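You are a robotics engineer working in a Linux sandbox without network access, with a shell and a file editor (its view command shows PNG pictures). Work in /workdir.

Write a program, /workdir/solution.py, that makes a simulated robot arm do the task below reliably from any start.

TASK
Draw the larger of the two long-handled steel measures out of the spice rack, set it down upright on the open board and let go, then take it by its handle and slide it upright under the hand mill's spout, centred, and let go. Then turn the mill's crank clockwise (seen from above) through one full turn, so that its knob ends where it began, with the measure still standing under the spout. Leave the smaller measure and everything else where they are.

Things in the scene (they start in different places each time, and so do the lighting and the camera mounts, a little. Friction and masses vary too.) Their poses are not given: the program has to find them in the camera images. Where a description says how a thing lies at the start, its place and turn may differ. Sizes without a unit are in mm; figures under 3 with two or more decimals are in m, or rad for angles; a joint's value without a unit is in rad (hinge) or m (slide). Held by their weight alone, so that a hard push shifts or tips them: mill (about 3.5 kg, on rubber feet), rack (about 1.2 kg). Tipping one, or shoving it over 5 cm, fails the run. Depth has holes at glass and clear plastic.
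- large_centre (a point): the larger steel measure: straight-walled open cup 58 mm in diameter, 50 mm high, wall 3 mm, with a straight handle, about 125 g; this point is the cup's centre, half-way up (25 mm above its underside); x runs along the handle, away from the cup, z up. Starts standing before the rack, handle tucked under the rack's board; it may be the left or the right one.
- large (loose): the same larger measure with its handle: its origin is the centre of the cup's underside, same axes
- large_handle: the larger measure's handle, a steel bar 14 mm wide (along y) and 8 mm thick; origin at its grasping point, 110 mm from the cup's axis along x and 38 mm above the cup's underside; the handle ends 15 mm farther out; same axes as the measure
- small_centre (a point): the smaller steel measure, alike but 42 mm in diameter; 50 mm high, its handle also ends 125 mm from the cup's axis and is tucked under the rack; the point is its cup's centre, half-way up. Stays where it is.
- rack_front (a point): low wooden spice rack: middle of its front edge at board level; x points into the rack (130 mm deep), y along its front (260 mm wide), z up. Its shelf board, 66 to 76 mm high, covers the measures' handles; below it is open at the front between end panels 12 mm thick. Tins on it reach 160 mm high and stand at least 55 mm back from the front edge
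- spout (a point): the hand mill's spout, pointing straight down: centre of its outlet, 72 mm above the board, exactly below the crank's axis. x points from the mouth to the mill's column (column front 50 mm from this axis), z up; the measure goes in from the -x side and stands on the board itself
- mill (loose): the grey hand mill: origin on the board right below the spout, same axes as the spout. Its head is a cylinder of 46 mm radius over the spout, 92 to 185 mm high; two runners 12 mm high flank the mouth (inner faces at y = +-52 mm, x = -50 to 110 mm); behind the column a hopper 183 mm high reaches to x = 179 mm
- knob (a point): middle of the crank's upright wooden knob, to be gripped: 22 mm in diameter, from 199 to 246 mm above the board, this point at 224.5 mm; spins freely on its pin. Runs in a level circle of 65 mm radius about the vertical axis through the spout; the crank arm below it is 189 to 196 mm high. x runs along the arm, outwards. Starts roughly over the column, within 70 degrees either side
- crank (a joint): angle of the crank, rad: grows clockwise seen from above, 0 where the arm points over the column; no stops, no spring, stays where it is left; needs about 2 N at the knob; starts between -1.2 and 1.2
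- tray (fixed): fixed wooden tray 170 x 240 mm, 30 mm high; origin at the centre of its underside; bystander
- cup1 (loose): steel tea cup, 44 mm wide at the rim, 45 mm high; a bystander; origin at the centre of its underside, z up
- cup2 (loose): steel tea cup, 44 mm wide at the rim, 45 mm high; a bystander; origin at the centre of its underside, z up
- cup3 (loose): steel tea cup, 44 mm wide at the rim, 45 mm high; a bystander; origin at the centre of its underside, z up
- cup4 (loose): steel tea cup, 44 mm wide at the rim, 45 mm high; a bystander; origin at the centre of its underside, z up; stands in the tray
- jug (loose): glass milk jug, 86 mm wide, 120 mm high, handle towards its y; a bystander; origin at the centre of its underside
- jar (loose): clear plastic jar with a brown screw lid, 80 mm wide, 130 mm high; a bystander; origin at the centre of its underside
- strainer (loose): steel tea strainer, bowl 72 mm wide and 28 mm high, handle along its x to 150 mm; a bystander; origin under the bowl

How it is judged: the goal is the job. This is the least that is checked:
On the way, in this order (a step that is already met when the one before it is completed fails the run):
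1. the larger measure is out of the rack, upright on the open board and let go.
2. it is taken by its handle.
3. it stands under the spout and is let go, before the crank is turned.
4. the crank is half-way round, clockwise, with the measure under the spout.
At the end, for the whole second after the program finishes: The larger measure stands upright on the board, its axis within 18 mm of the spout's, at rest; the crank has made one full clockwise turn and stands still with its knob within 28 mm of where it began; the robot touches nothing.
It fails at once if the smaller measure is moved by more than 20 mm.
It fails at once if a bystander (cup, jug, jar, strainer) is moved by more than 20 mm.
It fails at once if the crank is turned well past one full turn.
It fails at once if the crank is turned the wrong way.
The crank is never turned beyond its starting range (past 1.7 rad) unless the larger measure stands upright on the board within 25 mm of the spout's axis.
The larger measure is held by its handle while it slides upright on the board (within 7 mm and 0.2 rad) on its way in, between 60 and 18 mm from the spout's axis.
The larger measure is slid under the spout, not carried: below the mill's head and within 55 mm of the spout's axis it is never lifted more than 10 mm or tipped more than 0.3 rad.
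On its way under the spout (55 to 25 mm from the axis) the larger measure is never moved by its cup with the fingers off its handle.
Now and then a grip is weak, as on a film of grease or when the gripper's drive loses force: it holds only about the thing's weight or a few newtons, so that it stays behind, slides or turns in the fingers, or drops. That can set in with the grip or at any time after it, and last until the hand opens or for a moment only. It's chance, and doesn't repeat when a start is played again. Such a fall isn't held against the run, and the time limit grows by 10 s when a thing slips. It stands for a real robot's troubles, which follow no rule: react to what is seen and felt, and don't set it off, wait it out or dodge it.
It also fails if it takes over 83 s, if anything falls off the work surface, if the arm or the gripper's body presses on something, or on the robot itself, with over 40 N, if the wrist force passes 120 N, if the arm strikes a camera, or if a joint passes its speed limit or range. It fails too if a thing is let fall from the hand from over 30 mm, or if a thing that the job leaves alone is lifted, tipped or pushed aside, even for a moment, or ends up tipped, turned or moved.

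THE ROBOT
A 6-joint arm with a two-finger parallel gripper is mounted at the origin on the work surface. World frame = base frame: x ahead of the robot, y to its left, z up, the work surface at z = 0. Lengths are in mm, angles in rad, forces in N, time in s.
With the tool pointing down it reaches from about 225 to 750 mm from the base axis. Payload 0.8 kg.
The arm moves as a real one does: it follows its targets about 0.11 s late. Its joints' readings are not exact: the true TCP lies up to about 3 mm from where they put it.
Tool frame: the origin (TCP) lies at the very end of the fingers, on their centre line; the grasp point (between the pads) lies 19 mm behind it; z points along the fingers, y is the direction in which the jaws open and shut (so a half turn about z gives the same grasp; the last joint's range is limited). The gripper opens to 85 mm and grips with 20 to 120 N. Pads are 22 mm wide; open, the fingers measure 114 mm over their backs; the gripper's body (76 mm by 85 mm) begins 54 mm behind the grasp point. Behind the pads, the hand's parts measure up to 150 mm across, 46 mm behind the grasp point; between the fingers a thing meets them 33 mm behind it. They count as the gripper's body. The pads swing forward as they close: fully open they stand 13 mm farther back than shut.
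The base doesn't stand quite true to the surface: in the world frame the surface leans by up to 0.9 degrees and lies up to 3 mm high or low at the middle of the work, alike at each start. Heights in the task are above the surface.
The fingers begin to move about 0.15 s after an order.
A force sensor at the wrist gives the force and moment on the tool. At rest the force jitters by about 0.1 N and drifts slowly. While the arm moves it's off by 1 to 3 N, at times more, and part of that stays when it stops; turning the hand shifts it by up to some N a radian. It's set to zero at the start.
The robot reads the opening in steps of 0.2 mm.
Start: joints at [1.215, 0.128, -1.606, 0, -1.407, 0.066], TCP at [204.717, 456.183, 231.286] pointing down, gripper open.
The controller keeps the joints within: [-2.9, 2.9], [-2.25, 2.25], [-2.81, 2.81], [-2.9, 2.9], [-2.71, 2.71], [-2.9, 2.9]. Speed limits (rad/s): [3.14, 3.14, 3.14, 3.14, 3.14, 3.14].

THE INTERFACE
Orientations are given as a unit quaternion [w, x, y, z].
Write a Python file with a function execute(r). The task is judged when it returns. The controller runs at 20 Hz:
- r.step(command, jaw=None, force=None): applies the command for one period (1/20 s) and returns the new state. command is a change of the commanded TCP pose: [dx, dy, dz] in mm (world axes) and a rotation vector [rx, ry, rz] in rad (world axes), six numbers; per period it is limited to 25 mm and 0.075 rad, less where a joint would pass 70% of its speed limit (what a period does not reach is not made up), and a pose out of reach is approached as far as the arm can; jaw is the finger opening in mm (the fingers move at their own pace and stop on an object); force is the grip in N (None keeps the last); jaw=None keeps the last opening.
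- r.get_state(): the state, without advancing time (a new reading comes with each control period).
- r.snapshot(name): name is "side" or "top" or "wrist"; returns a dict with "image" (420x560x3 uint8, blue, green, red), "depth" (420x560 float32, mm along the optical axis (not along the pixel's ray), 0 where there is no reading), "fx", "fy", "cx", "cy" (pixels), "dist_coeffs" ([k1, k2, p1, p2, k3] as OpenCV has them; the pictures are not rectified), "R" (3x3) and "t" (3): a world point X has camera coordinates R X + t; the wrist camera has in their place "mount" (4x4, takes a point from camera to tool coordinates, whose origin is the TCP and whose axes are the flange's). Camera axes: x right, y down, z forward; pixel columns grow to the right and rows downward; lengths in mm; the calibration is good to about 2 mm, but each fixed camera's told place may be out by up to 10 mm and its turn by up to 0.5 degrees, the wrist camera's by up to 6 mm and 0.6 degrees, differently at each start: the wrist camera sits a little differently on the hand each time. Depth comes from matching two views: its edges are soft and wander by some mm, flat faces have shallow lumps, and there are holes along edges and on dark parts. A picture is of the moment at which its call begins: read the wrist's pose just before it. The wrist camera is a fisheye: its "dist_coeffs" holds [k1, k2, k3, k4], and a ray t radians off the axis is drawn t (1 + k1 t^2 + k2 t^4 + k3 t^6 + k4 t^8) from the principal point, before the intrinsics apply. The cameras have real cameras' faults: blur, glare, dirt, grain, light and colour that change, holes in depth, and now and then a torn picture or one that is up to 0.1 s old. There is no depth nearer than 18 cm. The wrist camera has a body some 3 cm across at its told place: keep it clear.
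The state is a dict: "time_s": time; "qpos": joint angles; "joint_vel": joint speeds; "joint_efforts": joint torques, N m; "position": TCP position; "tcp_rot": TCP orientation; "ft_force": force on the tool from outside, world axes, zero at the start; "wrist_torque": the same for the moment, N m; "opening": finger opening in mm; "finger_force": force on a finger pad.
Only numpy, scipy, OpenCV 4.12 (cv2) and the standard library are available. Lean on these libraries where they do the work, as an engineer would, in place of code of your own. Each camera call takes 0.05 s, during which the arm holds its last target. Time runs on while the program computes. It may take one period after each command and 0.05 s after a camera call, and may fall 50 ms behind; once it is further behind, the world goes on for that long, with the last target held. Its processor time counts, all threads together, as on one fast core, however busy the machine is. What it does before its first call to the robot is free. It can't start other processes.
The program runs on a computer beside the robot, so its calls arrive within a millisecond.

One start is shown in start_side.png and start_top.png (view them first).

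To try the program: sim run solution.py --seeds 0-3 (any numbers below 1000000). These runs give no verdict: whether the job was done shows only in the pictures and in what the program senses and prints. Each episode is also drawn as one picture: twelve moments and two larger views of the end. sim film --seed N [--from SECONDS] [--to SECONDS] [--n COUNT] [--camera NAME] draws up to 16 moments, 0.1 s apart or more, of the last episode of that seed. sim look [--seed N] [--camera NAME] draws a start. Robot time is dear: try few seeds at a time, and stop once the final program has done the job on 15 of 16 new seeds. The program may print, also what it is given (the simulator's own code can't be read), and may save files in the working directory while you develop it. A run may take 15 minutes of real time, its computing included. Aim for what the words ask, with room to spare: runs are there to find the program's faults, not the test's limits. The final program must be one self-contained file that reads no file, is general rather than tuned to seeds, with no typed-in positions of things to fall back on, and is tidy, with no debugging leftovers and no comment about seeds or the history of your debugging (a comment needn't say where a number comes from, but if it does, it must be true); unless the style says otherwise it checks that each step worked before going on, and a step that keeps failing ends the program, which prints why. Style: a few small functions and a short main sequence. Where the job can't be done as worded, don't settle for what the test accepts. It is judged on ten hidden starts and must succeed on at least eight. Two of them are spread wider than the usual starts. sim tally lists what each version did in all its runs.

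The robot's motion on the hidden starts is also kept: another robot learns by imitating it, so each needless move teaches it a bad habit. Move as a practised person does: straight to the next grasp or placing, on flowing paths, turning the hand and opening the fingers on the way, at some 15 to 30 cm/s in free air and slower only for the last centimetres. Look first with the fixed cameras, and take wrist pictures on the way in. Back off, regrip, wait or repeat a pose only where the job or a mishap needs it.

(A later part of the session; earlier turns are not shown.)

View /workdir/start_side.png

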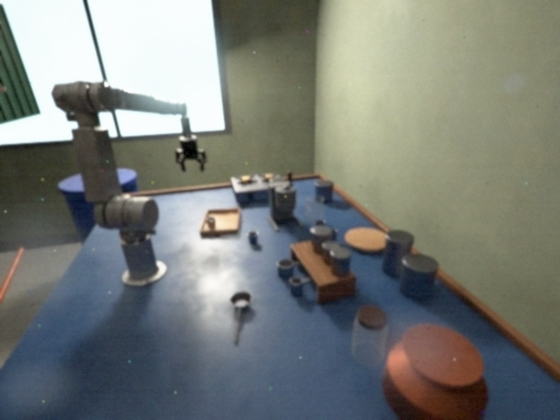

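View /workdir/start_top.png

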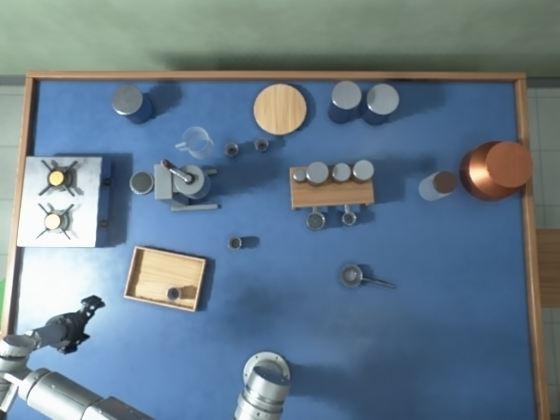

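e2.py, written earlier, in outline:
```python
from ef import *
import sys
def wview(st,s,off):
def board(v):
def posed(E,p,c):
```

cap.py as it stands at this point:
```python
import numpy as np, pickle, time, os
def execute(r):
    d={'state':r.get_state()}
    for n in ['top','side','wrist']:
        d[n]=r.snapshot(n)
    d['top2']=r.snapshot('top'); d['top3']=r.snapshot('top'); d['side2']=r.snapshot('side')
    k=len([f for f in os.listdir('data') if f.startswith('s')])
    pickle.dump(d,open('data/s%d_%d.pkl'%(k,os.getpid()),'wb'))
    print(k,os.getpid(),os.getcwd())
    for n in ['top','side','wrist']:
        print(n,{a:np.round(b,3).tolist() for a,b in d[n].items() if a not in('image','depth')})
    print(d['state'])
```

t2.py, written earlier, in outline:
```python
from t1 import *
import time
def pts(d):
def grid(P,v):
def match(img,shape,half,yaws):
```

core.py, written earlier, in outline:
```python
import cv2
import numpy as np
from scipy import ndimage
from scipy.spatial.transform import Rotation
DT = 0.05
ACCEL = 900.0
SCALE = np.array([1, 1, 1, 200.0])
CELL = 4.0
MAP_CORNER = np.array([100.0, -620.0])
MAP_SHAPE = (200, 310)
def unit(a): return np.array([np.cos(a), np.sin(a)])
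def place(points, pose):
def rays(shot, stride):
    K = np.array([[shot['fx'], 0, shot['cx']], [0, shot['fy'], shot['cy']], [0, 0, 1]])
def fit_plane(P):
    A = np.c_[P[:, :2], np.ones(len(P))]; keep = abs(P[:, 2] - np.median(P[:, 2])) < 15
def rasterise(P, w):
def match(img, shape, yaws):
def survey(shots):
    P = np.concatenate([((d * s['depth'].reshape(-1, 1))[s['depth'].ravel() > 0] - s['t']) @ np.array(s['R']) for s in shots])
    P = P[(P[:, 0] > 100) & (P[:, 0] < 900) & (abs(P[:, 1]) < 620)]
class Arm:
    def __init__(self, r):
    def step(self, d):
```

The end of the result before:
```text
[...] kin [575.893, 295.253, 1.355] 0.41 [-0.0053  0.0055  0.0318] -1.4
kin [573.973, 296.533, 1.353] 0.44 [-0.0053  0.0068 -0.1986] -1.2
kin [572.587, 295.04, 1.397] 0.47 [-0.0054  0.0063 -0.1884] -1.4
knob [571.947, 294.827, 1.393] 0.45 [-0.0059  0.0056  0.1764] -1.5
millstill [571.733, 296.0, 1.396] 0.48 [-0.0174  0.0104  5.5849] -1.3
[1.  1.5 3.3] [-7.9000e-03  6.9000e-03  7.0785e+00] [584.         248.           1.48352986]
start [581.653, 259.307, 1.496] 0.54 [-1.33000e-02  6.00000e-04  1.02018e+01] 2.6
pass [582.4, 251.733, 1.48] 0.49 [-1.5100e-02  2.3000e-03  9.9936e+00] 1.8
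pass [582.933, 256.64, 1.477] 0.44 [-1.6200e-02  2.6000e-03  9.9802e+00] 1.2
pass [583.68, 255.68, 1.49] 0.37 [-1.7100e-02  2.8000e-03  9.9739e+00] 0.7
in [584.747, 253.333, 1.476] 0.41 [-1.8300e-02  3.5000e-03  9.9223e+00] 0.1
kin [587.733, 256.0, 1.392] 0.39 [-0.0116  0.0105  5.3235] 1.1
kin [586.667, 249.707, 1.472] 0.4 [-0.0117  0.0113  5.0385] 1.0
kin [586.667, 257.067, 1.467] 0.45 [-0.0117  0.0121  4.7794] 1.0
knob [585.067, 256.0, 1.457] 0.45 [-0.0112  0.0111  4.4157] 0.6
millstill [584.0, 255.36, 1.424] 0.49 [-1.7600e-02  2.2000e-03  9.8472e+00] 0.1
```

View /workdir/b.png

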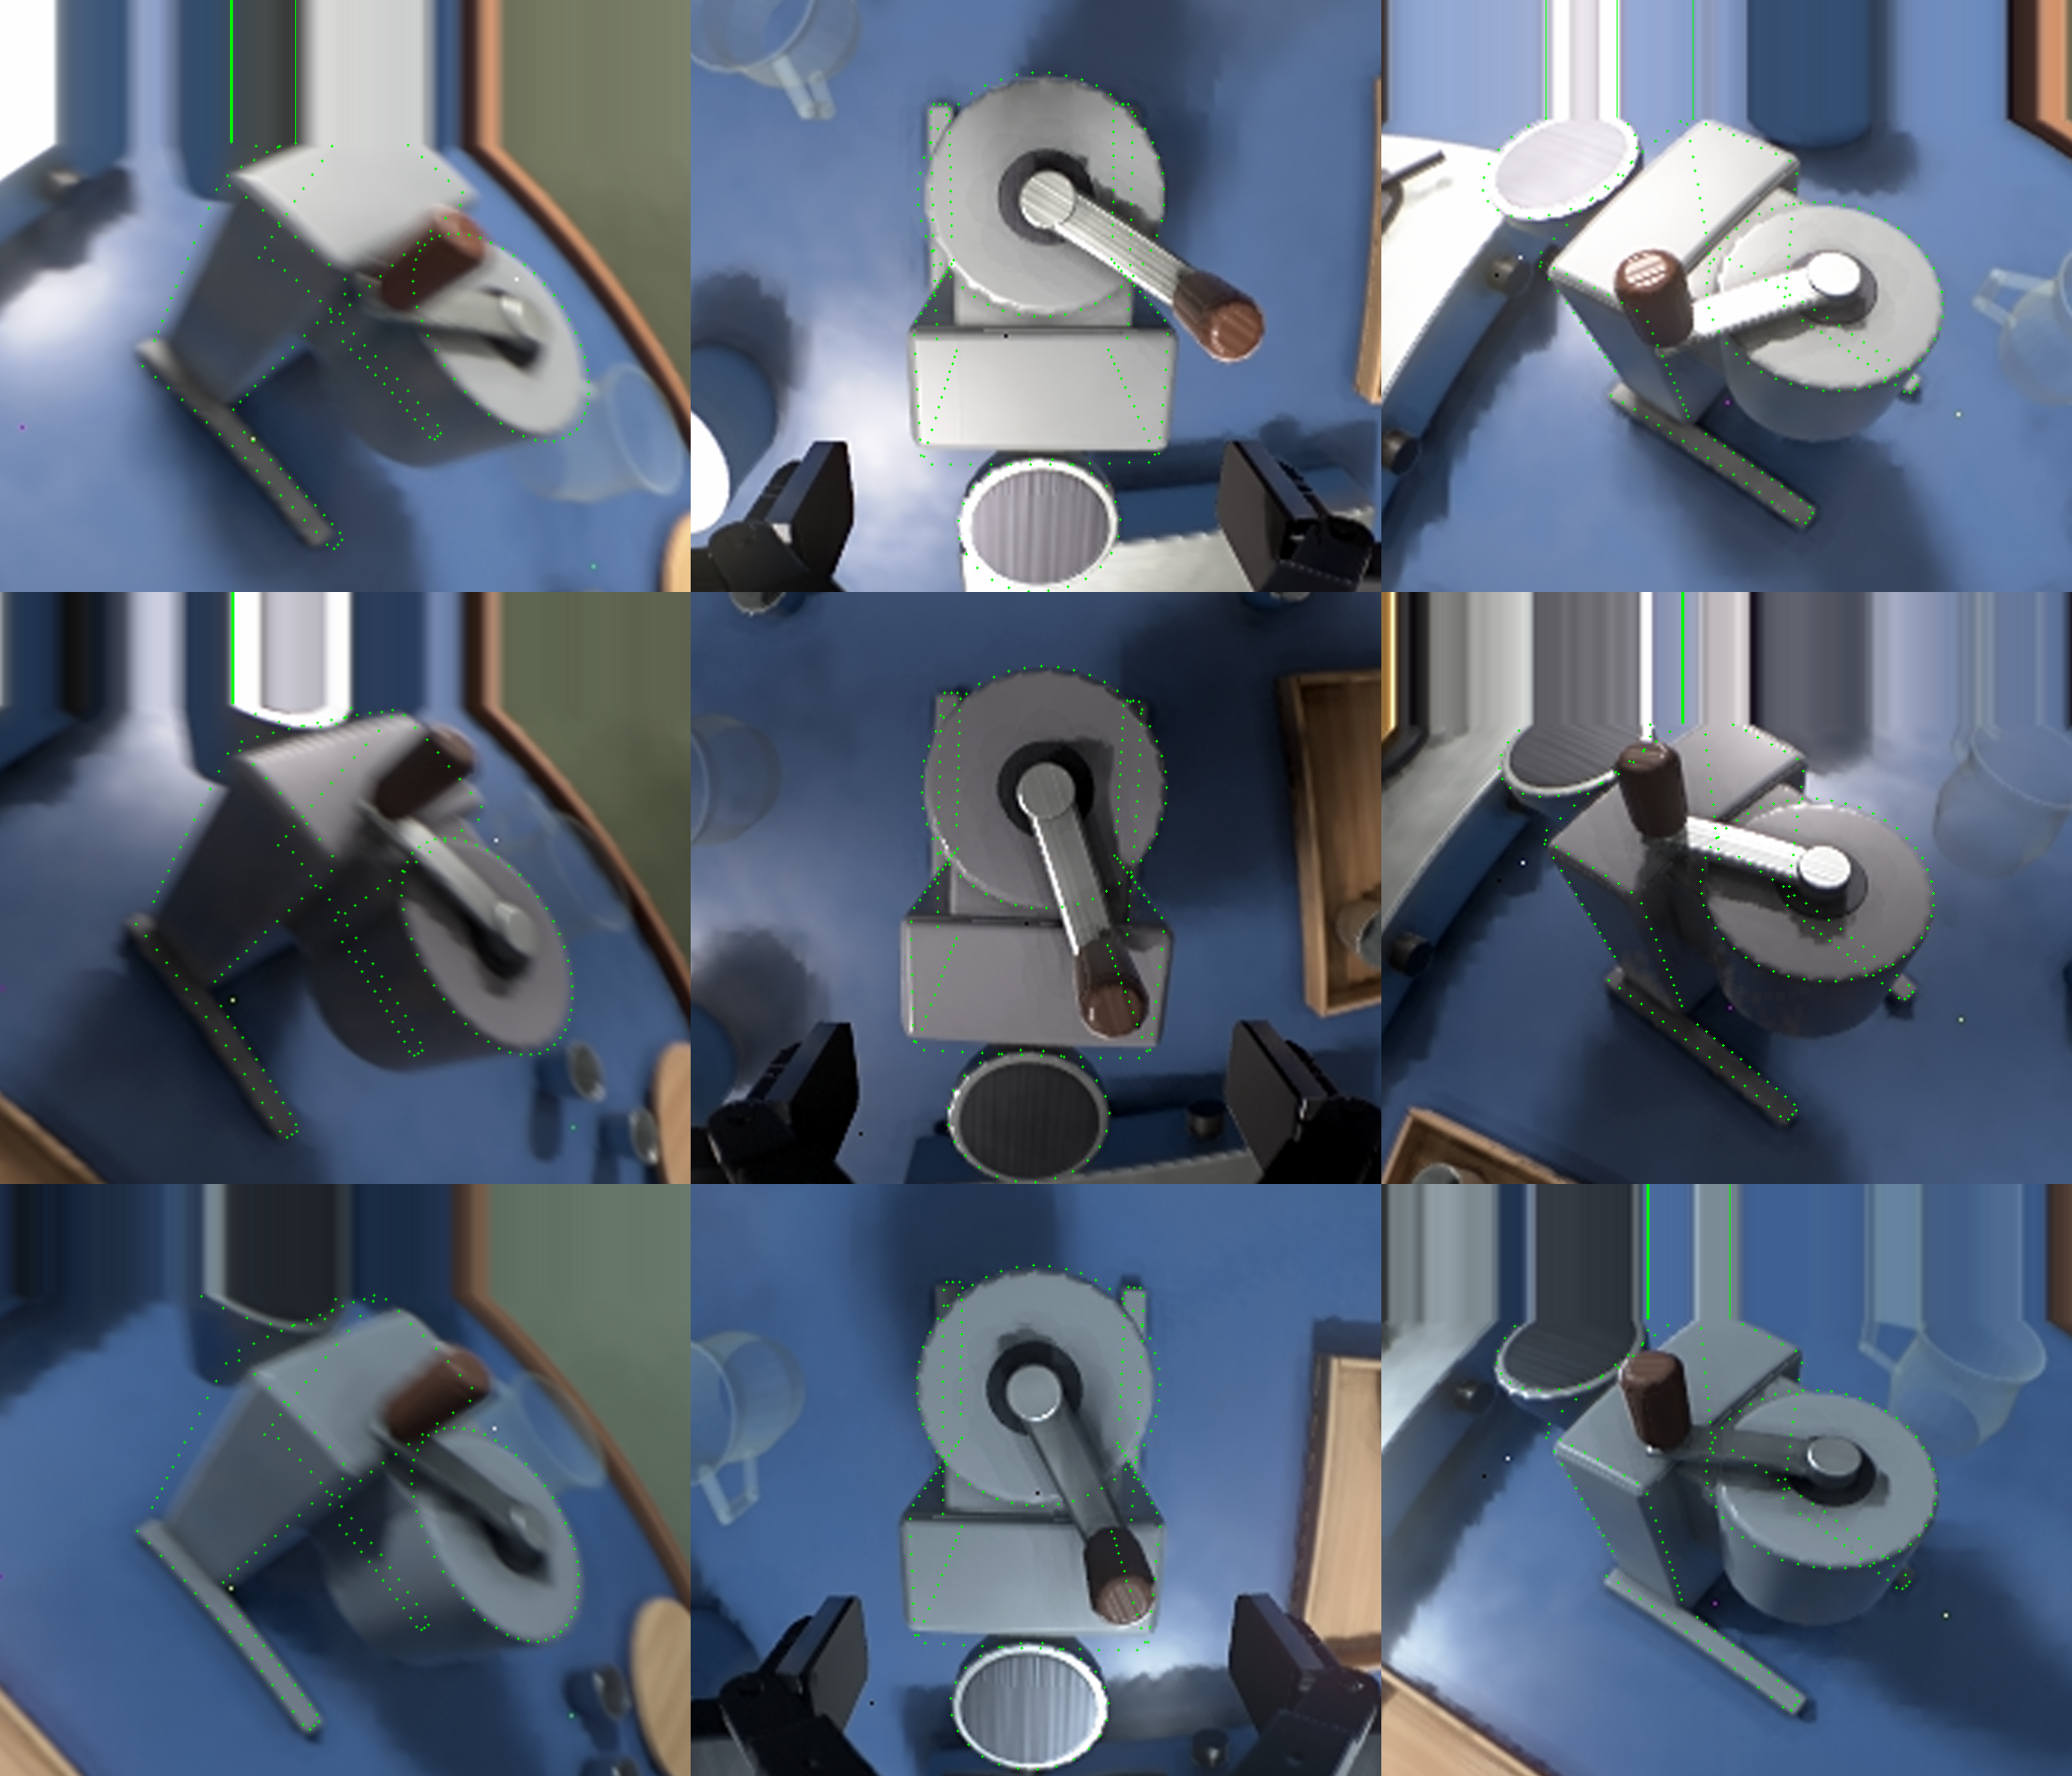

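```bash
cd /workdir; cat > e3.py <<'E'
from e2 import *
from scipy.optimize import minimize
V=[]
for f in range(3):
    D=pickle.load(open('data/f%d.pkl'%f,'rb'));off=calib(D['w'][0][2])[0];c0,mill,rack=D['est']
    for tag,st,s in D['w']:
        if tag in('knob','millstill','start') or tag=='kin' and np.linalg.norm(st['joint_vel'])<.5:
            v=wview(st,s,off);c=board(v);E=MILL();p,q=fit(v,lambda p:posed(E,p,c),mill,[16,16,.1]);V.append([tag,v,c,p])
dims=dict(head=[46,185],hop=[143,36,183],cx=[50,105],cy=[52,183],run=[52,64],collar=[18,186],hub=[10,199])
def parts(d):
    (x0,x1),(y,z)=d['cx'],d['cy'];a,b=d['run']
    return dict(head=circle(0,*d['head'],48),hop=circle(*d['hop'],24),col=both(line([x0,y,z],[x1,y,z],8),line([x1,0,z],[x1,y,z],6),line([x0,0,z],[x0,y,z],6),line([x0,y,15],[x0,y,z],12),line([x1,y,15],[x1,y,z],12)),run=both(line([-50,a,12],[40,a,12],12),line([-50,b,12],[110,b,12],16),line([-50,a,12],[-50,b,12],3)),collar=circle(0,*d['collar'],20),hub=circle(0,*d['hub'],16))
def sc(v,E):
    uv=v.px(E);mid=uv.mean(1);n=(uv[:,1]-uv[:,0])[:,::-1]*[1,-1];n/=np.linalg.norm(n,axis=1)[:,None]
    at=(mid[:,None]+n[:,None]*np.array([-.5,.5])[:,None]).astype(np.float32);pr=cv2.remap(v.img,at,None,cv2.INTER_LINEAR)
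    e=np.linalg.norm(pr[:,1]-pr[:,0],axis=1)/2;return (e/(e+.5)).mean()
for it in range(3):
    for k in dims:
        part={'cx':'col','cy':'col'}.get(k,k);g=np.arange(-4,4.1,1) if it==0 else np.arange(-1.5,1.6,.5)
        if len(dims[k])==3:g=g[::2]
        best=max((np.mean([sc(v,posed(parts({**dims,k:np.add(dims[k],dd)})[part],p,c)) for _,v,c,p in V]),dd) for dd in itertools.product(g,repeat=len(dims[k])))
        dims[k]=np.add(dims[k],best[1]).tolist()
    E=np.concatenate(list(parts(dims).values()))
    for w in V: w[3],q=fit(w[1],lambda p:posed(E,p,w[2]),w[3],[5,5,.06])
    print(dims)
for w in V:print(w[0],w[3].round(3).tolist())
E
python3 e3.py
cat > kin.py <<'E'
import pickle,numpy as np
from scipy.optimize import least_squares
L=[l for f in range(3) for l in pickle.load(open('data/f%d.pkl'%f,'rb'))['log']]
q=np.array([s['qpos'] for t,s in L]);P=np.array([s['position'] for t,s in L]);T=np.array([t for t,s in L])
def fk(p,q):
    a=q[:,1];b=a-q[:,2];c=b-q[:,4]
    return np.c_[p[5]+p[0]*np.sin(a)+p[1]*np.sin(b)+p[4]*np.cos(b),p[2]+p[0]*np.cos(a)+p[1]*np.cos(b)-p[4]*np.sin(b)]
r=least_squares(lambda p:(fk(p,q)-np.c_[np.hypot(P[:,0],P[:,1]),P[:,2]]).ravel(),[400,400,100,0,0,0]);print(r.x,np.abs(r.fun).max())
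print(q.min(0),q.max(0))
D=pickle.load(open('data/f0.pkl','rb'))
for t,s in D['log'][:110]:print(round(s['time_s'],2),t.round(1),(s['position']-t[:3]).round(1),s['ft_force'].round(1))
E
python3 kin.py
```

```text
{'head': [45.0, 185.0], 'hop': [141.0, 34.0, 183.0], 'cx': [53.0, 104.0], 'cy': [53.0, 184.0], 'run': [52.0, 67.0], 'collar': [18.0, 188.0], 'hub': [10.0, 200.0]}
{'head': [44.5, 185.0], 'hop': [142.5, 35.5, 183.5], 'cx': [53.5, 103.5], 'cy': [53.5, 184.0], 'run': [52.0, 67.5], 'collar': [18.0, 187.5], 'hub': [10.0, 199.5]}
{'head': [44.5, 185.0], 'hop': [143.0, 35.0, 183.0], 'cx': [53.5, 103.5], 'cy': [53.5, 184.0], 'run': [52.0, 67.5], 'collar': [18.0, 187.5], 'hub': [10.0, 199.5]}
start [630.8, 323.8, 1.514]
knob [632.927, 322.453, 1.486]
millstill [637.067, 322.767, 1.484]
start [566.5, 292.5, 1.391]
knob [572.28, 295.327, 1.387]
millstill [570.9, 295.167, 1.378]
start [582.487, 256.807, 1.506]
knob [586.233, 256.333, 1.465]
millstill [584.833, 253.693, 1.444]
[ 3.63509953e+02  4.57966469e+02 -5.50886083e+01 -6.00048260e+02
 -4.81696263e-01  1.91580698e+00] 0.8592123338461306
[-2.69067365e-01 -7.88597321e-02 -1.84104095e+00 -9.77006545e-05
 -1.98632608e+00 -4.02554175e-01] [ 1.21470745e+00  1.13341325e+00 -2.37407710e-02  3.10689208e-04
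 -1.14658478e+00  2.29409989e+00]
0.59 [206.3 454.8 231.3   1.1] [-1.6  1.4 -0. ] [-0.2  0.1 -0.1]
0.64 [209.5 452.1 231.4   1.1] [-4.4  3.9  0.1] [-0.4  0.3 -0.1]
0.69 [214.4 448.  231.6   1.1] [-7.6  6.9  0.4] [-0.5  0.6 -0.2]
0.74 [220.9 442.6 231.8   1.1] [-10.9   9.8   0.4] [-0.4  0.8  0. ]
0.79 [229.1 435.7 232.1   1.1] [-14.2  12.5   0.2] [-0.   0.4  0.3]
0.84 [238.1 428.2 232.4   1.1] [-16.8  14.5  -0. ] [0.8 0.3 0.3]
0.89 [247.1 420.6 232.7   1.1] [-17.9  15.4  -0.1] [-0.6 -0.1 -0.2]
0.94 [256.2 413.  233.    1. ] [-18.3  15.8  -0.1] [-0.7 -0.6  0.4]
0.99 [265.2 405.4 233.3   1. ] [-18.3  15.9  -0.1] [0.6 0.1 0.8]
1.04 [274.2 397.9 233.6   1. ] [-18.1  15.9  -0. ] [1.  0.7 0.6]
1.09 [283.3 390.3 233.9   1. ] [-18.  16.   0.] [ 0.3 -0.4 -0.1]
1.14 [292.3 382.7 234.2   0.9] [-17.9  15.9   0. ] [1.3 0.8 0.4]
1.19 [301.3 375.1 234.5   0.9] [-17.9  15.9   0. ] [-0.   0.3  0.2]
1.24 [310.4 367.6 234.8   0.9] [-17.8  15.8   0.1] [ 0.2  1.  -0.7]
1.29 [319.4 360.  235.1   0.9] [-17.8  15.8   0. ] [-0.7  0.5 -0.8]
1.34 [328.4 352.4 235.4   0.9] [-17.9  15.7  -0. ] [-0.8  1.4 -0.1]
1.39 [337.5 344.8 235.7   0.8] [-18.1  15.5  -0.3] [ 0.   2.2 -1.2]
1.44 [346.5 337.3 236.    0.8] [-18.3  15.2  -0.3] [ 0.4  1.  -0.5]
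1.49 [355.5 329.7 236.3   0.8] [-18.3  15.1  -0.2] [ 0.4  0.6 -0.2]
1.54 [364.6 322.1 236.6   0.8] [-18.3  15.1  -0.1] [0.2 0.  0.2]
1.64 [373.6 314.5 236.9   0.8] [-12.1   9.9   0.1] [0.6 1.  0.2]
1.69 [382.6 307.  237.2   0.7] [-15.5  12.6   0. ] [ 0.4  0.5 -0.1]
1.74 [391.7 299.4 237.5   0.7] [-17.5  14.2  -0. ] [0.3 1.  0.6]
1.79 [400.7 291.8 237.8   0.7] [-18.2  15.    0. ] [-0.1  0.4 -0.2]
1.89 [409.7 284.2 238.1   0.7] [-12.2  10.    0.1] [0.1 0.  0.4]
1.94 [418.8 276.7 238.4   0.7] [-15.7  12.7  -0. ] [-0.9  0.5 -0.1]
1.99 [427.8 269.1 238.7   0.6] [-17.7  14.4  -0.1] [ 0.6 -0.1 -0.7]
2.04 [436.4 261.9 239.    0.6] [-18.   14.7  -0. ] [ 0.7  0.7 -0.5]
2.14 [443.6 253.6 238.    0.6] [-10.4  10.8   1.4] [ 1.6  0.6 -0.2]
2.19 [449.5 244.1 235.5   0.6] [-11.4  15.2   3.5] [-0.2  1.7  0.1]
2.24 [454.  233.7 231.8   0.6] [-10.7  18.7   6.1] [0.7 1.  0.4]
2.29 [458.1 222.9 227.7   0.6] [-9.2 21.   8.3] [0.6 0.9 0.8]
2.34 [462.2 212.2 223.6   0.5] [-8.2 22.1  9.4] [0.8 0.8 0.1]
2.39 [466.3 201.4 219.5   0.5] [-8.  22.3  9.4] [-0.5  1.3  0.5]
2.44 [470.5 190.7 215.4   0.5] [-8.1 22.2  9.2] [ 0.2  0.5 -0.1]
2.49 [474.6 179.9 211.3   0.5] [-8.2 22.1  9.3] [0.9 1.5 0.8]
2.54 [478.7 169.2 207.2   0.5] [-8.2 22.1  9.6] [0.  1.4 0.4]
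2.64 [482.8 158.5 203.2   0.5] [-5.5 14.5  6.7] [ 0.5  0.7 -0.2]
2.69 [487.  147.7 199.1   0.5] [-7.1 18.5  8.3] [1.  1.6 0.6]
2.74 [4.911e+02 1.370e+02 1.950e+02 4.000e-01] [-7.7 21.   9.4] [1.1 2.1 0.6]
2.79 [4.952e+02 1.262e+02 1.909e+02 4.000e-01] [-7.9 22.1  9.8] [0.6 2.  0.6]
2.84 [4.993e+02 1.155e+02 1.868e+02 4.000e-01] [-8.  22.4  9.8] [0.6 1.3 0.4]
2.94 [5.034e+02 1.048e+02 1.827e+02 4.000e-01] [-5.5 14.8  6.6] [1.2 1.  0. ]
2.99 [5.076e+02 9.400e+01 1.786e+02 4.000e-01] [-7.1 18.8  8.1] [ 0.1  1.3 -0. ]
3.04 [5.117e+02 8.330e+01 1.745e+02 4.000e-01] [-7.8 21.2  9.2] [0.2 1.8 0.4]
3.09 [5.158e+02 7.250e+01 1.704e+02 4.000e-01] [-8.1 22.1  9.4] [-0.2  1.8  0.7]
3.14 [5.199e+02 6.180e+01 1.663e+02 4.000e-01] [-8.6 22.3  9.1] [-1.1  1.2  1.2]
3.19 [5.241e+02 5.100e+01 1.623e+02 3.000e-01] [-8.9 22.3  8.7] [0.6 0.9 0.3]
3.24 [5.282e+02 4.030e+01 1.582e+02 3.000e-01] [-9.  22.3  8.6] [1.3 1.3 0.9]
3.29 [5.323e+02 2.960e+01 1.541e+02 3.000e-01] [-9.  22.3  8.6] [ 0.2  0.4 -0.4]
3.34 [5.364e+02 1.880e+01 1.500e+02 3.000e-01] [-9.  22.2  8.6] [ 0.3  1.  -0.3]
3.39 [5.406e+02 8.100e+00 1.459e+02 3.000e-01] [-9.  22.2  8.6] [ 0.5  0.9 -0.9]
3.44 [ 5.447e+02 -2.700e+00  1.418e+02  3.000e-01] [-9.  22.2  8.6] [ 0.8  0.7 -0.6]
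3.49 [ 5.488e+02 -1.340e+01  1.377e+02  3.000e-01] [-9.  22.2  8.6] [-0.2  2.4  0.2]
3.59 [ 5.529e+02 -2.420e+01  1.336e+02  2.000e-01] [-6.3 14.7  5.4] [ 1.4  1.6 -0.3]
3.64 [ 5.570e+02 -3.490e+01  1.295e+02  2.000e-01] [-8.  18.8  7.1] [ 0.5  2.  -0.6]
3.69 [ 5.612e+02 -4.560e+01  1.255e+02  2.000e-01] [-8.5 21.3  8.3] [ 0.3  1.6 -0.6]
3.74 [ 5.653e+02 -5.640e+01  1.214e+02  2.000e-01] [-8.5 22.3  9. ] [0.2 2.9 0.9]
3.79 [ 5.694e+02 -6.710e+01  1.173e+02  2.000e-01] [-8.5 22.7  9.1] [0.9 1.6 0.7]
3.89 [ 5.734e+02 -7.740e+01  1.134e+02  2.000e-01] [-5.8 14.6  5.4] [ 1.   1.2 -0.1]
3.94 [ 5.768e+02 -8.640e+01  1.099e+02  2.000e-01] [-7.  17.   6.3] [-0.4  1.6  0.7]
3.99 [ 5.798e+02 -9.420e+01  1.070e+02  2.000e-01] [-6.8 17.2  6.7] [1.3 1.  0.6]
4.04 [ 5.823e+02 -1.007e+02  1.045e+02  2.000e-01] [-5.7 15.5  6.2] [ 0.4  0.8 -0. ]
4.14 [ 5.843e+02 -1.059e+02  1.025e+02  1.000e-01] [-2.9  7.7  2.8] [ 1.8  0.9 -0.8]
4.19 [ 5.858e+02 -1.098e+02  1.010e+02  1.000e-01] [-3.3  7.8  2.7] [ 1.   1.8 -0.4]
4.24 [ 5.868e+02 -1.123e+02  1.001e+02  1.000e-01] [-2.8  6.6  2.4] [0.9 1.5 0.4]
4.29 [ 5.870e+02 -1.129e+02  9.990e+01  1.000e-01] [-1.5  3.8  1.5] [ 1.2  0.7 -0.3]
4.34 [ 5.868e+02 -1.125e+02  1.000e+02  1.000e-01] [-0.4  1.2  0.5] [ 1.3  0.9 -0.3]
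4.39 [ 5.868e+02 -1.125e+02  1.000e+02  1.000e-01] [-0.1  0.2  0.1] [1.4 1.  0.1]
4.44 [ 5.868e+02 -1.125e+02  1.000e+02  1.000e-01] [-0.1  0.1 -0. ] [1.3 1.3 0.2]
4.49 [ 5.868e+02 -1.125e+02  1.000e+02  1.000e-01] [-0.1  0.1 -0. ] [1.3 1.5 0. ]
4.54 [ 5.868e+02 -1.125e+02  1.000e+02  1.000e-01] [-0.1  0.1 -0. ] [1.1 1.3 0.2]
4.59 [ 5.868e+02 -1.125e+02  1.000e+02  1.000e-01] [-0.1  0.1 -0. ] [1.1 1.5 0.2]
4.64 [ 5.868e+02 -1.125e+02  1.000e+02  1.000e-01] [-0.1  0.1 -0. ] [1.2 1.5 0. ]
4.79 [ 5.848e+02 -1.125e+02  1.009e+02  1.000e-01] [ 2.   0.1 -0.9] [1.1 1.5 0.2]
4.84 [ 5.806e+02 -1.125e+02  1.027e+02  1.000e-01] [ 5.9  0.1 -2.3] [ 1.6  1.4 -0.2]
4.89 [ 5.744e+02 -1.125e+02  1.053e+02  1.000e-01] [10.3  0.2 -4.2] [ 2.3  1.3 -0.5]
4.94 [ 5.662e+02 -1.125e+02  1.089e+02  1.000e-01] [14.3  0.3 -6.2] [ 1.7  1.1 -0.7]
4.99 [ 5.558e+02 -1.125e+02  1.133e+02  1.000e-01] [18.3  0.4 -8.1] [ 1.4  1.2 -0.4]
5.04 [ 5.460e+02 -1.125e+02  1.175e+02  1.000e-01] [19.9  0.3 -8.8] [ 1.   1.1 -0.3]
5.09 [ 5.375e+02 -1.125e+02  1.212e+02  1.000e-01] [19.1  0.3 -8.3] [ 1.6  0.2 -0.2]
5.14 [ 5.305e+02 -1.117e+02  1.246e+02  1.000e-01] [17.1 -0.5 -7.4] [1.6 1.2 0.2]
5.19 [ 5.250e+02 -1.100e+02  1.279e+02  1.000e-01] [14.4 -2.  -6.5] [1.4 1.6 0.7]
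5.24 [ 5.211e+02 -1.075e+02  1.309e+02  1.000e-01] [11.2 -3.6 -5.8] [ 0.7  1.8 -0. ]
5.29 [ 5.188e+02 -1.042e+02  1.337e+02  1.000e-01] [ 7.9 -5.7 -5.2] [ 0.9  1.7 -0. ]
5.34 [ 518.  -100.1  136.3    0. ] [ 4.6 -7.7 -4.7] [0.9 0.7 0.4]
5.39 [518.9 -95.2 138.6  -0. ] [ 1.3 -9.6 -4.2] [ 0.5  0.2 -0.1]
5.44 [ 5.213e+02 -8.960e+01  1.406e+02 -1.000e-01] [ -2.  -11.3  -3.7] [-0.2  1.9 -0.1]
5.49 [ 5.246e+02 -8.350e+01  1.425e+02 -1.000e-01] [ -4.9 -12.5  -3.6] [0.4 1.6 0.3]
5.54 [ 5.279e+02 -7.750e+01  1.444e+02 -2.000e-01] [ -6.5 -13.1  -3.6] [1.  1.1 0.7]
5.59 [ 5.312e+02 -7.150e+01  1.463e+02 -2.000e-01] [ -7.  -13.3  -3.3] [ 1.1  2.2 -0.1]
5.64 [ 5.345e+02 -6.540e+01  1.482e+02 -3.000e-01] [ -6.9 -13.3  -3.2] [ 0.4  1.9 -0.5]
5.69 [ 5.378e+02 -5.940e+01  1.501e+02 -3.000e-01] [ -6.9 -13.3  -3.1] [ 1.6  1.3 -0.2]
5.74 [ 5.411e+02 -5.340e+01  1.520e+02 -4.000e-01] [ -6.9 -13.2  -3.2] [ 2.   0.9 -1.2]
5.79 [ 5.444e+02 -4.730e+01  1.539e+02 -4.000e-01] [ -6.9 -13.2  -3.2] [ 2.   1.5 -0.5]
5.84 [ 5.476e+02 -4.130e+01  1.558e+02 -5.000e-01] [ -6.9 -13.2  -3.3] [1.9 2.3 0.4]
5.89 [ 5.509e+02 -3.520e+01  1.577e+02 -5.000e-01] [ -6.9 -13.2  -3.3] [0.8 1.  1.1]
5.94 [554.2 -29.2 159.7  -0.6] [ -6.9 -13.2  -3.3] [2.3 1.6 1.1]
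5.99 [557.5 -23.2 161.6  -0.6] [ -6.9 -13.2  -3.3] [2.6 1.8 1.5]
6.04 [560.8 -17.1 163.5  -0.7] [ -6.9 -13.2  -3.3] [2.7 1.3 0.6]
6.09 [564.1 -11.1 165.4  -0.7] [ -6.9 -13.2  -3.3] [2.7 1.6 0.2]
6.14 [567.4  -5.1 167.3  -0.8] [ -6.8 -13.2  -3.2] [ 3.   1.4 -0.2]
6.19 [570.6   1.  169.2  -0.8] [ -6.8 -13.2  -3.2] [2.8 1.3 0.2]
6.24 [573.9   7.  171.1  -0.9] [ -6.8 -13.2  -3.2] [2.7 1.  0.3]
6.29 [577.2  13.  173.   -0.9] [ -6.8 -13.2  -3.2] [ 2.8  1.3 -0.4]
6.34 [580.5  19.1 174.9  -1. ] [ -6.8 -13.2  -3.2] [ 2.9  1.1 -0.1]
6.39 [583.8  25.1 176.8  -1. ] [ -6.8 -13.2  -3.2] [3.  1.3 0.6]
6.44 [587.1  31.1 178.7  -1.1] [ -6.8 -13.2  -3.2] [ 3.   0.2 -0.2]
6.49 [590.4  37.2 180.6  -1.1] [ -6.8 -13.2  -3.2] [ 3.7  0.6 -0.1]
6.54 [593.6  43.2 182.5  -1.2] [ -6.8 -13.2  -3.2] [4.3 0.9 0.2]
```

```bash
cd /workdir; cat > cap.py <<'E'
import pickle, os
def execute(r):
    d={'state':r.get_state(),'wrist':r.snapshot('wrist')}
    for n in ['top','top2','top3','top4']: d[n]=r.snapshot('top')
    k=len([f for f in os.listdir('data') if f.startswith('s')])
    pickle.dump(d,open('data/s%d_%d.pkl'%(k,os.getpid()),'wb'))
    print('idx',k)
E
sim run cap.py --seeds 16-35 | grep -E "^seed.*ran|idx" | paste - - ; cat > t3.py <<'E'
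from t2 import *
import core
for k in range(36):
    d=load(k);P=pts(d);c,m,r=core.survey([d[n] for n in('top','top2','top3')]);Q=loc(P,r)
    H=grid(P,np.clip(P[:,2],0,25));a=np.linspace(0,6.28,24,endpoint=False);U=np.c_[np.cos(a),np.sin(a)]
    g=np.stack(np.meshgrid(np.arange(-90,-25,2.),np.arange(-110,111,2.)),-1).reshape(-1,2);W=core.place(g,r)
    ring=lambda rr:ndi.map_coordinates(H,(((W[:,None]+rr*U)-[X0,Y0])/C).transpose(2,0,1),order=1).mean(1)
    sL=ring(27.5)-.5*ring(13)-.5*ring(41);sS=ring(19.5)-.5*ring(5)-.5*ring(33)
    o=[(sL[s].max()+sS[~s].max(),g[s][sL[s].argmax()],g[~s][sS[~s].argmax()]) for s in (g[:,1]>0,g[:,1]<=0)]
    o.sort(key=lambda x:-x[0]);L=o[0][1]
    J=Q[(abs(Q[:,2]-128)<12)&(Q[:,1]<-135)&(Q[:,1]>-400)&(abs(Q[:,0])<150)&~((Q[:,0]>40)&(Q[:,1]>-145))];j=np.median(J[:,:2],0)
    print(k,m.round(2).tolist(),r.round(2).tolist(),round(o[0][0],1),round(o[1][0],1),L,o[0][2],'jar',(j-L).round(),np.hypot(*(j-L)).round())
E
python3 t3.py
```

```text
seed 16: ran (1.55 s)	    idx 17
seed 17: ran (1.55 s)	    idx 19
seed 18: ran (1.55 s)	    idx 16
seed 19: ran (1.55 s)	    idx 18
seed 20: ran (1.55 s)	    idx 22
seed 21: ran (1.55 s)	    idx 20
seed 22: ran (1.55 s)	    idx 21
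seed 23: ran (1.55 s)	    idx 23
seed 24: ran (1.55 s)	    idx 24
seed 25: ran (1.55 s)	    idx 26
seed 26: ran (1.55 s)	    idx 27
seed 27: ran (1.55 s)	    idx 25
seed 28: ran (1.55 s)	    idx 29
seed 29: ran (1.55 s)	    idx 30
seed 30: ran (1.55 s)	    idx 28
seed 31: ran (1.55 s)	    idx 31
seed 32: ran (1.55 s)	    idx 34
seed 33: ran (1.55 s)	    idx 32
seed 34: ran (1.55 s)	    idx 33
seed 35: ran (1.55 s)	    idx 35
0 [524.0, 240.0, 1.38] [596.0, -232.0, 0.03] 26.5 9.7 [-48. -56.] [-36.  58.] jar [  20. -252.] 252.0
1 [572.0, 332.0, 1.69] [584.0, -248.0, 0.03] 27.1 9.3 [-44.  56.] [-42. -60.] jar [  39. -417.] 419.0
2 [596.0, 264.0, 1.38] [584.0, -212.0, -0.17] 25.8 8.5 [-38.  60.] [-38. -52.] jar [ 107. -289.] 308.0
3 [560.0, 176.0, 1.43] [580.0, -184.0, 0.09] 23.7 10.1 [-44. -54.] [-44.  52.] jar [  62. -310.] 316.0
4 [580.0, 244.0, 1.43] [604.0, -292.0, -0.07] 25.6 9.4 [-40. -62.] [-38.  54.] jar [  65. -269.] 277.0
5 [592.0, 220.0, 1.27] [584.0, -168.0, 0.14] 23.5 9.2 [-40.  58.] [-40. -58.] jar [ -37. -372.] 374.0
6 [548.0, 240.0, 1.54] [580.0, -244.0, 0.03] 25.0 8.5 [-50.  42.] [-38. -60.] jar [  88. -269.] 283.0
7 [504.0, 240.0, 1.64] [576.0, -268.0, -0.17] 23.6 10.0 [-48.  48.] [-48. -62.] jar [ 109. -327.] 344.0
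8 [604.0, 248.0, 1.64] [616.0, -164.0, -0.23] 23.4 9.9 [-36. -52.] [-44.  54.] jar [  64. -229.] 237.0
9 [584.0, 248.0, 1.48] [596.0, -216.0, 0.14] 25.4 8.7 [-44.  52.] [-44. -56.] jar [  61. -330.] 336.0
10 [576.0, 296.0, 1.43] [584.0, -160.0, 0.14] 22.1 10.3 [-44. -60.] [-40.  44.] jar [  44. -289.] 292.0
11 [548.0, 208.0, 1.33] [584.0, -212.0, -0.02] 24.6 10.7 [-46. -54.] [-40.  58.] jar [  47. -273.] 277.0
12 [512.0, 200.0, 1.33] [596.0, -324.0, 0.19] 26.1 8.7 [-44. -62.] [-42.  54.] jar [ -12. -254.] 255.0
13 [644.0, 328.0, 1.48] [644.0, -160.0, 0.14] 25.6 9.2 [-44. -54.] [-40.  50.] jar [ -45. -257.] 260.0
14 [532.0, 256.0, 1.27] [584.0, -184.0, -0.02] 24.0 10.0 [-40. -60.] [-40.  58.] jar [  -6. -261.] 261.0
15 [584.0, 204.0, 1.54] [604.0, -208.0, -0.02] 25.6 9.9 [-46. -58.] [-42.  58.] jar [  85. -228.] 243.0
16 [528.0, 212.0, 1.33] [588.0, -244.0, -0.02] 24.3 9.3 [-44.  48.] [-36. -56.] jar [  48. -358.] 361.0
17 [592.0, 228.0, 1.38] [548.0, -244.0, -0.17] 22.9 8.3 [-40. -54.] [-36.  48.] jar [ 138. -185.] 230.0
18 [572.0, 340.0, 1.43] [596.0, -248.0, -0.07] 25.6 8.0 [-36.  58.] [-40. -56.] jar [  87. -412.] 422.0
19 [536.0, 224.0, 1.54] [572.0, -276.0, 0.09] 26.3 9.6 [-36. -58.] [-48.  50.] jar [  99. -292.] 308.0
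20 [588.0, 284.0, 1.33] [608.0, -248.0, 0.19] 25.3 8.8 [-44. -56.] [-38.  48.] jar [  36. -311.] 313.0
21 [580.0, 252.0, 1.64] [612.0, -244.0, -0.17] 25.9 8.7 [-46. -60.] [-44.  58.] jar [ 110. -177.] 208.0
22 [532.0, 288.0, 1.69] [564.0, -268.0, 0.09] 23.5 11.6 [-48.  56.] [-48. -62.] jar [  45. -424.] 427.0
23 [572.0, 196.0, 1.33] [624.0, -292.0, 0.09] 25.6 11.1 [-46.  52.] [-46. -62.] jar [ -14. -401.] 401.0
24 [568.0, 232.0, 1.54] [588.0, -168.0, 0.09] 23.3 8.0 [-42.  56.] [-46. -58.] jar [  54. -413.] 417.0
25 [596.0, 220.0, 1.38] [596.0, -268.0, -0.07] 26.9 9.2 [-38.  50.] [-38. -62.] jar [ 117. -398.] 415.0
26 [480.0, 184.0, 1.43] [588.0, -216.0, -0.12] 23.6 9.2 [-42. -56.] [-44.  62.] jar [  83. -215.] 230.0
27 [492.0, 200.0, 1.69] [584.0, -212.0, -0.02] 24.2 8.8 [-42. -68.] [-46.  46.] jar [  62. -268.] 275.0
28 [580.0, 228.0, 1.59] [620.0, -232.0, -0.02] 26.8 9.8 [-46. -58.] [-40.  54.] jar [  42. -254.] 258.0
29 [540.0, 240.0, 1.38] [612.0, -136.0, 0.03] 25.2 8.7 [-44. -50.] [-38.  56.] jar [  18. -294.] 294.0
30 [500.0, 248.0, 1.43] [596.0, -284.0, -0.17] 23.7 10.1 [-46.  56.] [-40. -58.] jar [ 132. -376.] 398.0
31 [604.0, 264.0, 1.64] [596.0, -208.0, 0.19] 25.0 8.0 [-44. -60.] [-44.  52.] jar [ -47. -165.] 171.0
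32 [496.0, 272.0, 1.43] [604.0, -224.0, -0.12] 26.1 9.1 [-44.  52.] [-40. -62.] jar [ 132. -346.] 370.0
33 [564.0, 304.0, 1.54] [580.0, -188.0, 0.03] 24.2 8.9 [-50. -50.] [-38.  62.] jar [  83. -275.] 287.0
34 [516.0, 268.0, 1.54] [608.0, -216.0, 0.14] 25.1 8.1 [-42.  52.] [-42. -62.] jar [  75. -348.] 356.0
35 [536.0, 220.0, 1.64] [596.0, -192.0, 0.14] 26.1 10.8 [-48. -64.] [-42.  62.] jar [  19. -236.] 236.0
```

```bash
cd /workdir; sed -i 's/^    J=Q.*/    J=Q[(Q[:,2]>100)\&(Q[:,1]<L[1]-20)\&((Q[:,0]<20)|(Q[:,1]<-150))];dd=np.hypot(*(J[:,:2]-L).T);j=J[np.argsort(dd)[30],:2]/; s/    print(k,m.*/    print(k,L,(j-L).round(),np.hypot(*(j-L)).round(),end=" | ")/' t3.py; python3 t3.py; cat > e4.py <<'E'
from e2 import *
ims=[]
for f in range(3):
    D=pickle.load(open('data/f%d.pkl'%f,'rb'));off=calib(D['w'][0][2])[0];c0,mill,rack=D['est'];print(rack)
    for i in (6,7,8,9,10):
        tag,st,s=D['w'][i];v=wview(st,s,off);c=board(v)
        R=both(line([0,0,76],[0,130,76],20),line([0,130,76],[60,130,76],10));pr,q=fit(v,lambda p:posed(R,p,c),rack,[16,16,.1]);o=[]
        for y in(55,-55):
            g=np.r_[place([[-50,y]],pr)[0],pr[2]]
            for rr in (29,21):
                E=np.concatenate([circle(0,rr,50,32),circle(0,rr-3,50,32),both(line([rr+2,7,42],[46,7,42],6))])
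                p,q=fit(v,lambda p:posed(E,p,c),g,[14,14,.15]);o.append((q,p,E))
        q,p,E=max(o[::2],key=lambda a:a[0]);d=p[:2]-pr[:2]
        print(tag,pr.round(2),[round(float(a[0]),2) for a in o],p.round(2),(d@unit(pr[2])).round(1))
        if i in(6,9):
            u=v.px(posed(E,p,c)).reshape(-1,2).mean(0);ims.append(cv2.getRectSubPix(draw(v,np.concatenate([posed(E,p,c),posed(R,pr,c)]),5),(900,500),tuple(u*5)))
cv2.imwrite('b.png',np.vstack([np.hstack(ims[i*2:i*2+2]) for i in range(3)]))
E
python3 e4.py
```

View /workdir/b.png

```text
0 [-48. -56.] [  13. -218.] 219.0 | 1 [-44.  56.] [ -24. -258.] 259.0 | 2 [-38.  60.] [  92. -261.] 277.0 | 3 [-44. -54.] [  62. -285.] 291.0 | 4 [-40. -62.] [  10. -127.] 128.0 | 5 [-40.  58.] [ -36. -344.] 346.0 | 6 [-50.  42.] [  67. -226.] 236.0 | 7 [-48.  48.] [  90. -278.] 292.0 | 8 [-36. -52.] [  52. -202.] 209.0 | 9 [-44.  52.] [  51. -304.] 308.0 | 10 [-44. -60.] [  27. -263.] 264.0 | 11 [-46. -54.] [  39. -247.] 250.0 | 12 [-44. -62.] [-23. -58.] 63.0 | 13 [-44. -54.] [ -51. -227.] 233.0 | 14 [-40. -60.] [ -19. -232.] 233.0 | 15 [-46. -58.] [  75. -202.] 215.0 | 16 [-44.  48.] [  15. -300.] 300.0 | 17 [-40. -54.] [ 117. -149.] 190.0 | 18 [-36.  58.] [  55. -241.] 247.0 | 19 [-36. -58.] [  95. -172.] 196.0 | 20 [-44. -56.] [  42. -132.] 138.0 | 21 [-46. -60.] [  76. -126.] 147.0 | 22 [-48.  56.] [  19. -228.] 229.0 | 23 [-46.  52.] [ -18. -254.] 255.0 | 24 [-42.  56.] [ 273. -233.] 359.0 | 25 [-38.  50.] [ 111. -260.] 282.0 | 26 [-42. -56.] [  68. -187.] 199.0 | 27 [-42. -68.] [  48. -242.] 247.0 | 28 [-46. -58.] [  40. -219.] 223.0 | 29 [-44. -50.] [  22. -263.] 264.0 | 30 [-46.  56.] [ 116. -248.] 274.0 | 31 [-44. -60.] [ -48. -138.] 146.0 | 32 [-44.  52.] [ 114. -315.] 335.0 | 33 [-50. -50.] [  70. -249.] 259.0 | 34 [-42.  52.] [  85. -313.] 325.0 | 35 [-48. -64.] [  24. -206.] 208.0 | [ 6.4400000e+02 -1.6000000e+02  1.3962634e-01]
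in [ 6.3600e+02 -1.6427e+02  1.6000e-01] [0.42, 0.67, 0.63, 0.43] [ 5.9890e+02 -2.1751e+02 -4.0000e-02] -44.9
in [ 6.3600e+02 -1.6128e+02  1.5000e-01] [0.45, 0.65, 0.63, 0.46] [ 5.9878e+02 -2.2518e+02  1.5000e-01] -46.6
in [ 6.3707e+02 -1.6373e+02  1.6000e-01] [0.41, 0.63, 0.63, 0.42] [ 5.9857e+02 -2.2445e+02  1.3000e-01] -47.5
cup [ 6.3760e+02 -1.6533e+02  1.6000e-01] [0.33, 0.71, 0.65, 0.4] [ 5.9910e+02 -2.2278e+02  8.0000e-02] -47.0
cup [ 6.3760e+02 -1.6533e+02  1.6000e-01] [0.33, 0.72, 0.65, 0.4] [ 5.9882e+02 -2.2334e+02  1.0000e-01] -47.3
[ 5.8400000e+02 -1.6000000e+02  1.3962634e-01]
in [ 5.8133e+02 -1.6533e+02  1.4000e-01] [0.39, 0.66, 0.58, 0.4] [ 5.4358e+02 -2.2825e+02  7.0000e-02] -46.1
in [ 5.8208e+02 -1.6149e+02  1.4000e-01] [0.4, 0.64, 0.6, 0.42] [ 5.4228e+02 -2.3067e+02  1.3000e-01] -49.3
in [ 5.8325e+02 -1.6427e+02  1.4000e-01] [0.42, 0.62, 0.6, 0.39] [ 5.4312e+02 -2.2918e+02  1.0000e-01] -49.1
cup [ 5.8368e+02 -1.6459e+02  1.5000e-01] [0.37, 0.68, 0.56, 0.43] [ 5.4550e+02 -2.2769e+02  7.0000e-02] -47.0
cup [ 5.8368e+02 -1.6459e+02  1.5000e-01] [0.35, 0.68, 0.56, 0.38] [ 5.4550e+02 -2.2769e+02  6.0000e-02] -47.0
[ 5.9600000e+02 -2.1600000e+02  1.3962634e-01]
in [ 5.9440e+02 -2.1173e+02  1.2000e-01] [0.63, 0.51, 0.46, 0.59] [ 5.4379e+02 -1.6729e+02  1.6000e-01] -44.9
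in [ 5.9493e+02 -2.1088e+02  1.2000e-01] [0.63, 0.54, 0.39, 0.58] [ 5.4262e+02 -1.6485e+02  8.0000e-02] -46.6
in [ 5.9568e+02 -2.1227e+02  1.2000e-01] [0.66, 0.57, 0.36, 0.6] [ 5.4337e+02 -1.6484e+02  8.0000e-02] -46.5
cup [ 5.9600e+02 -2.1301e+02  1.2000e-01] [0.71, 0.57, 0.38, 0.65] [ 5.4369e+02 -1.6512e+02  7.0000e-02] -46.4
cup [ 5.9600e+02 -2.1269e+02  1.2000e-01] [0.71, 0.57, 0.39, 0.65] [ 5.4369e+02 -1.6527e+02  7.0000e-02] -46.5
```

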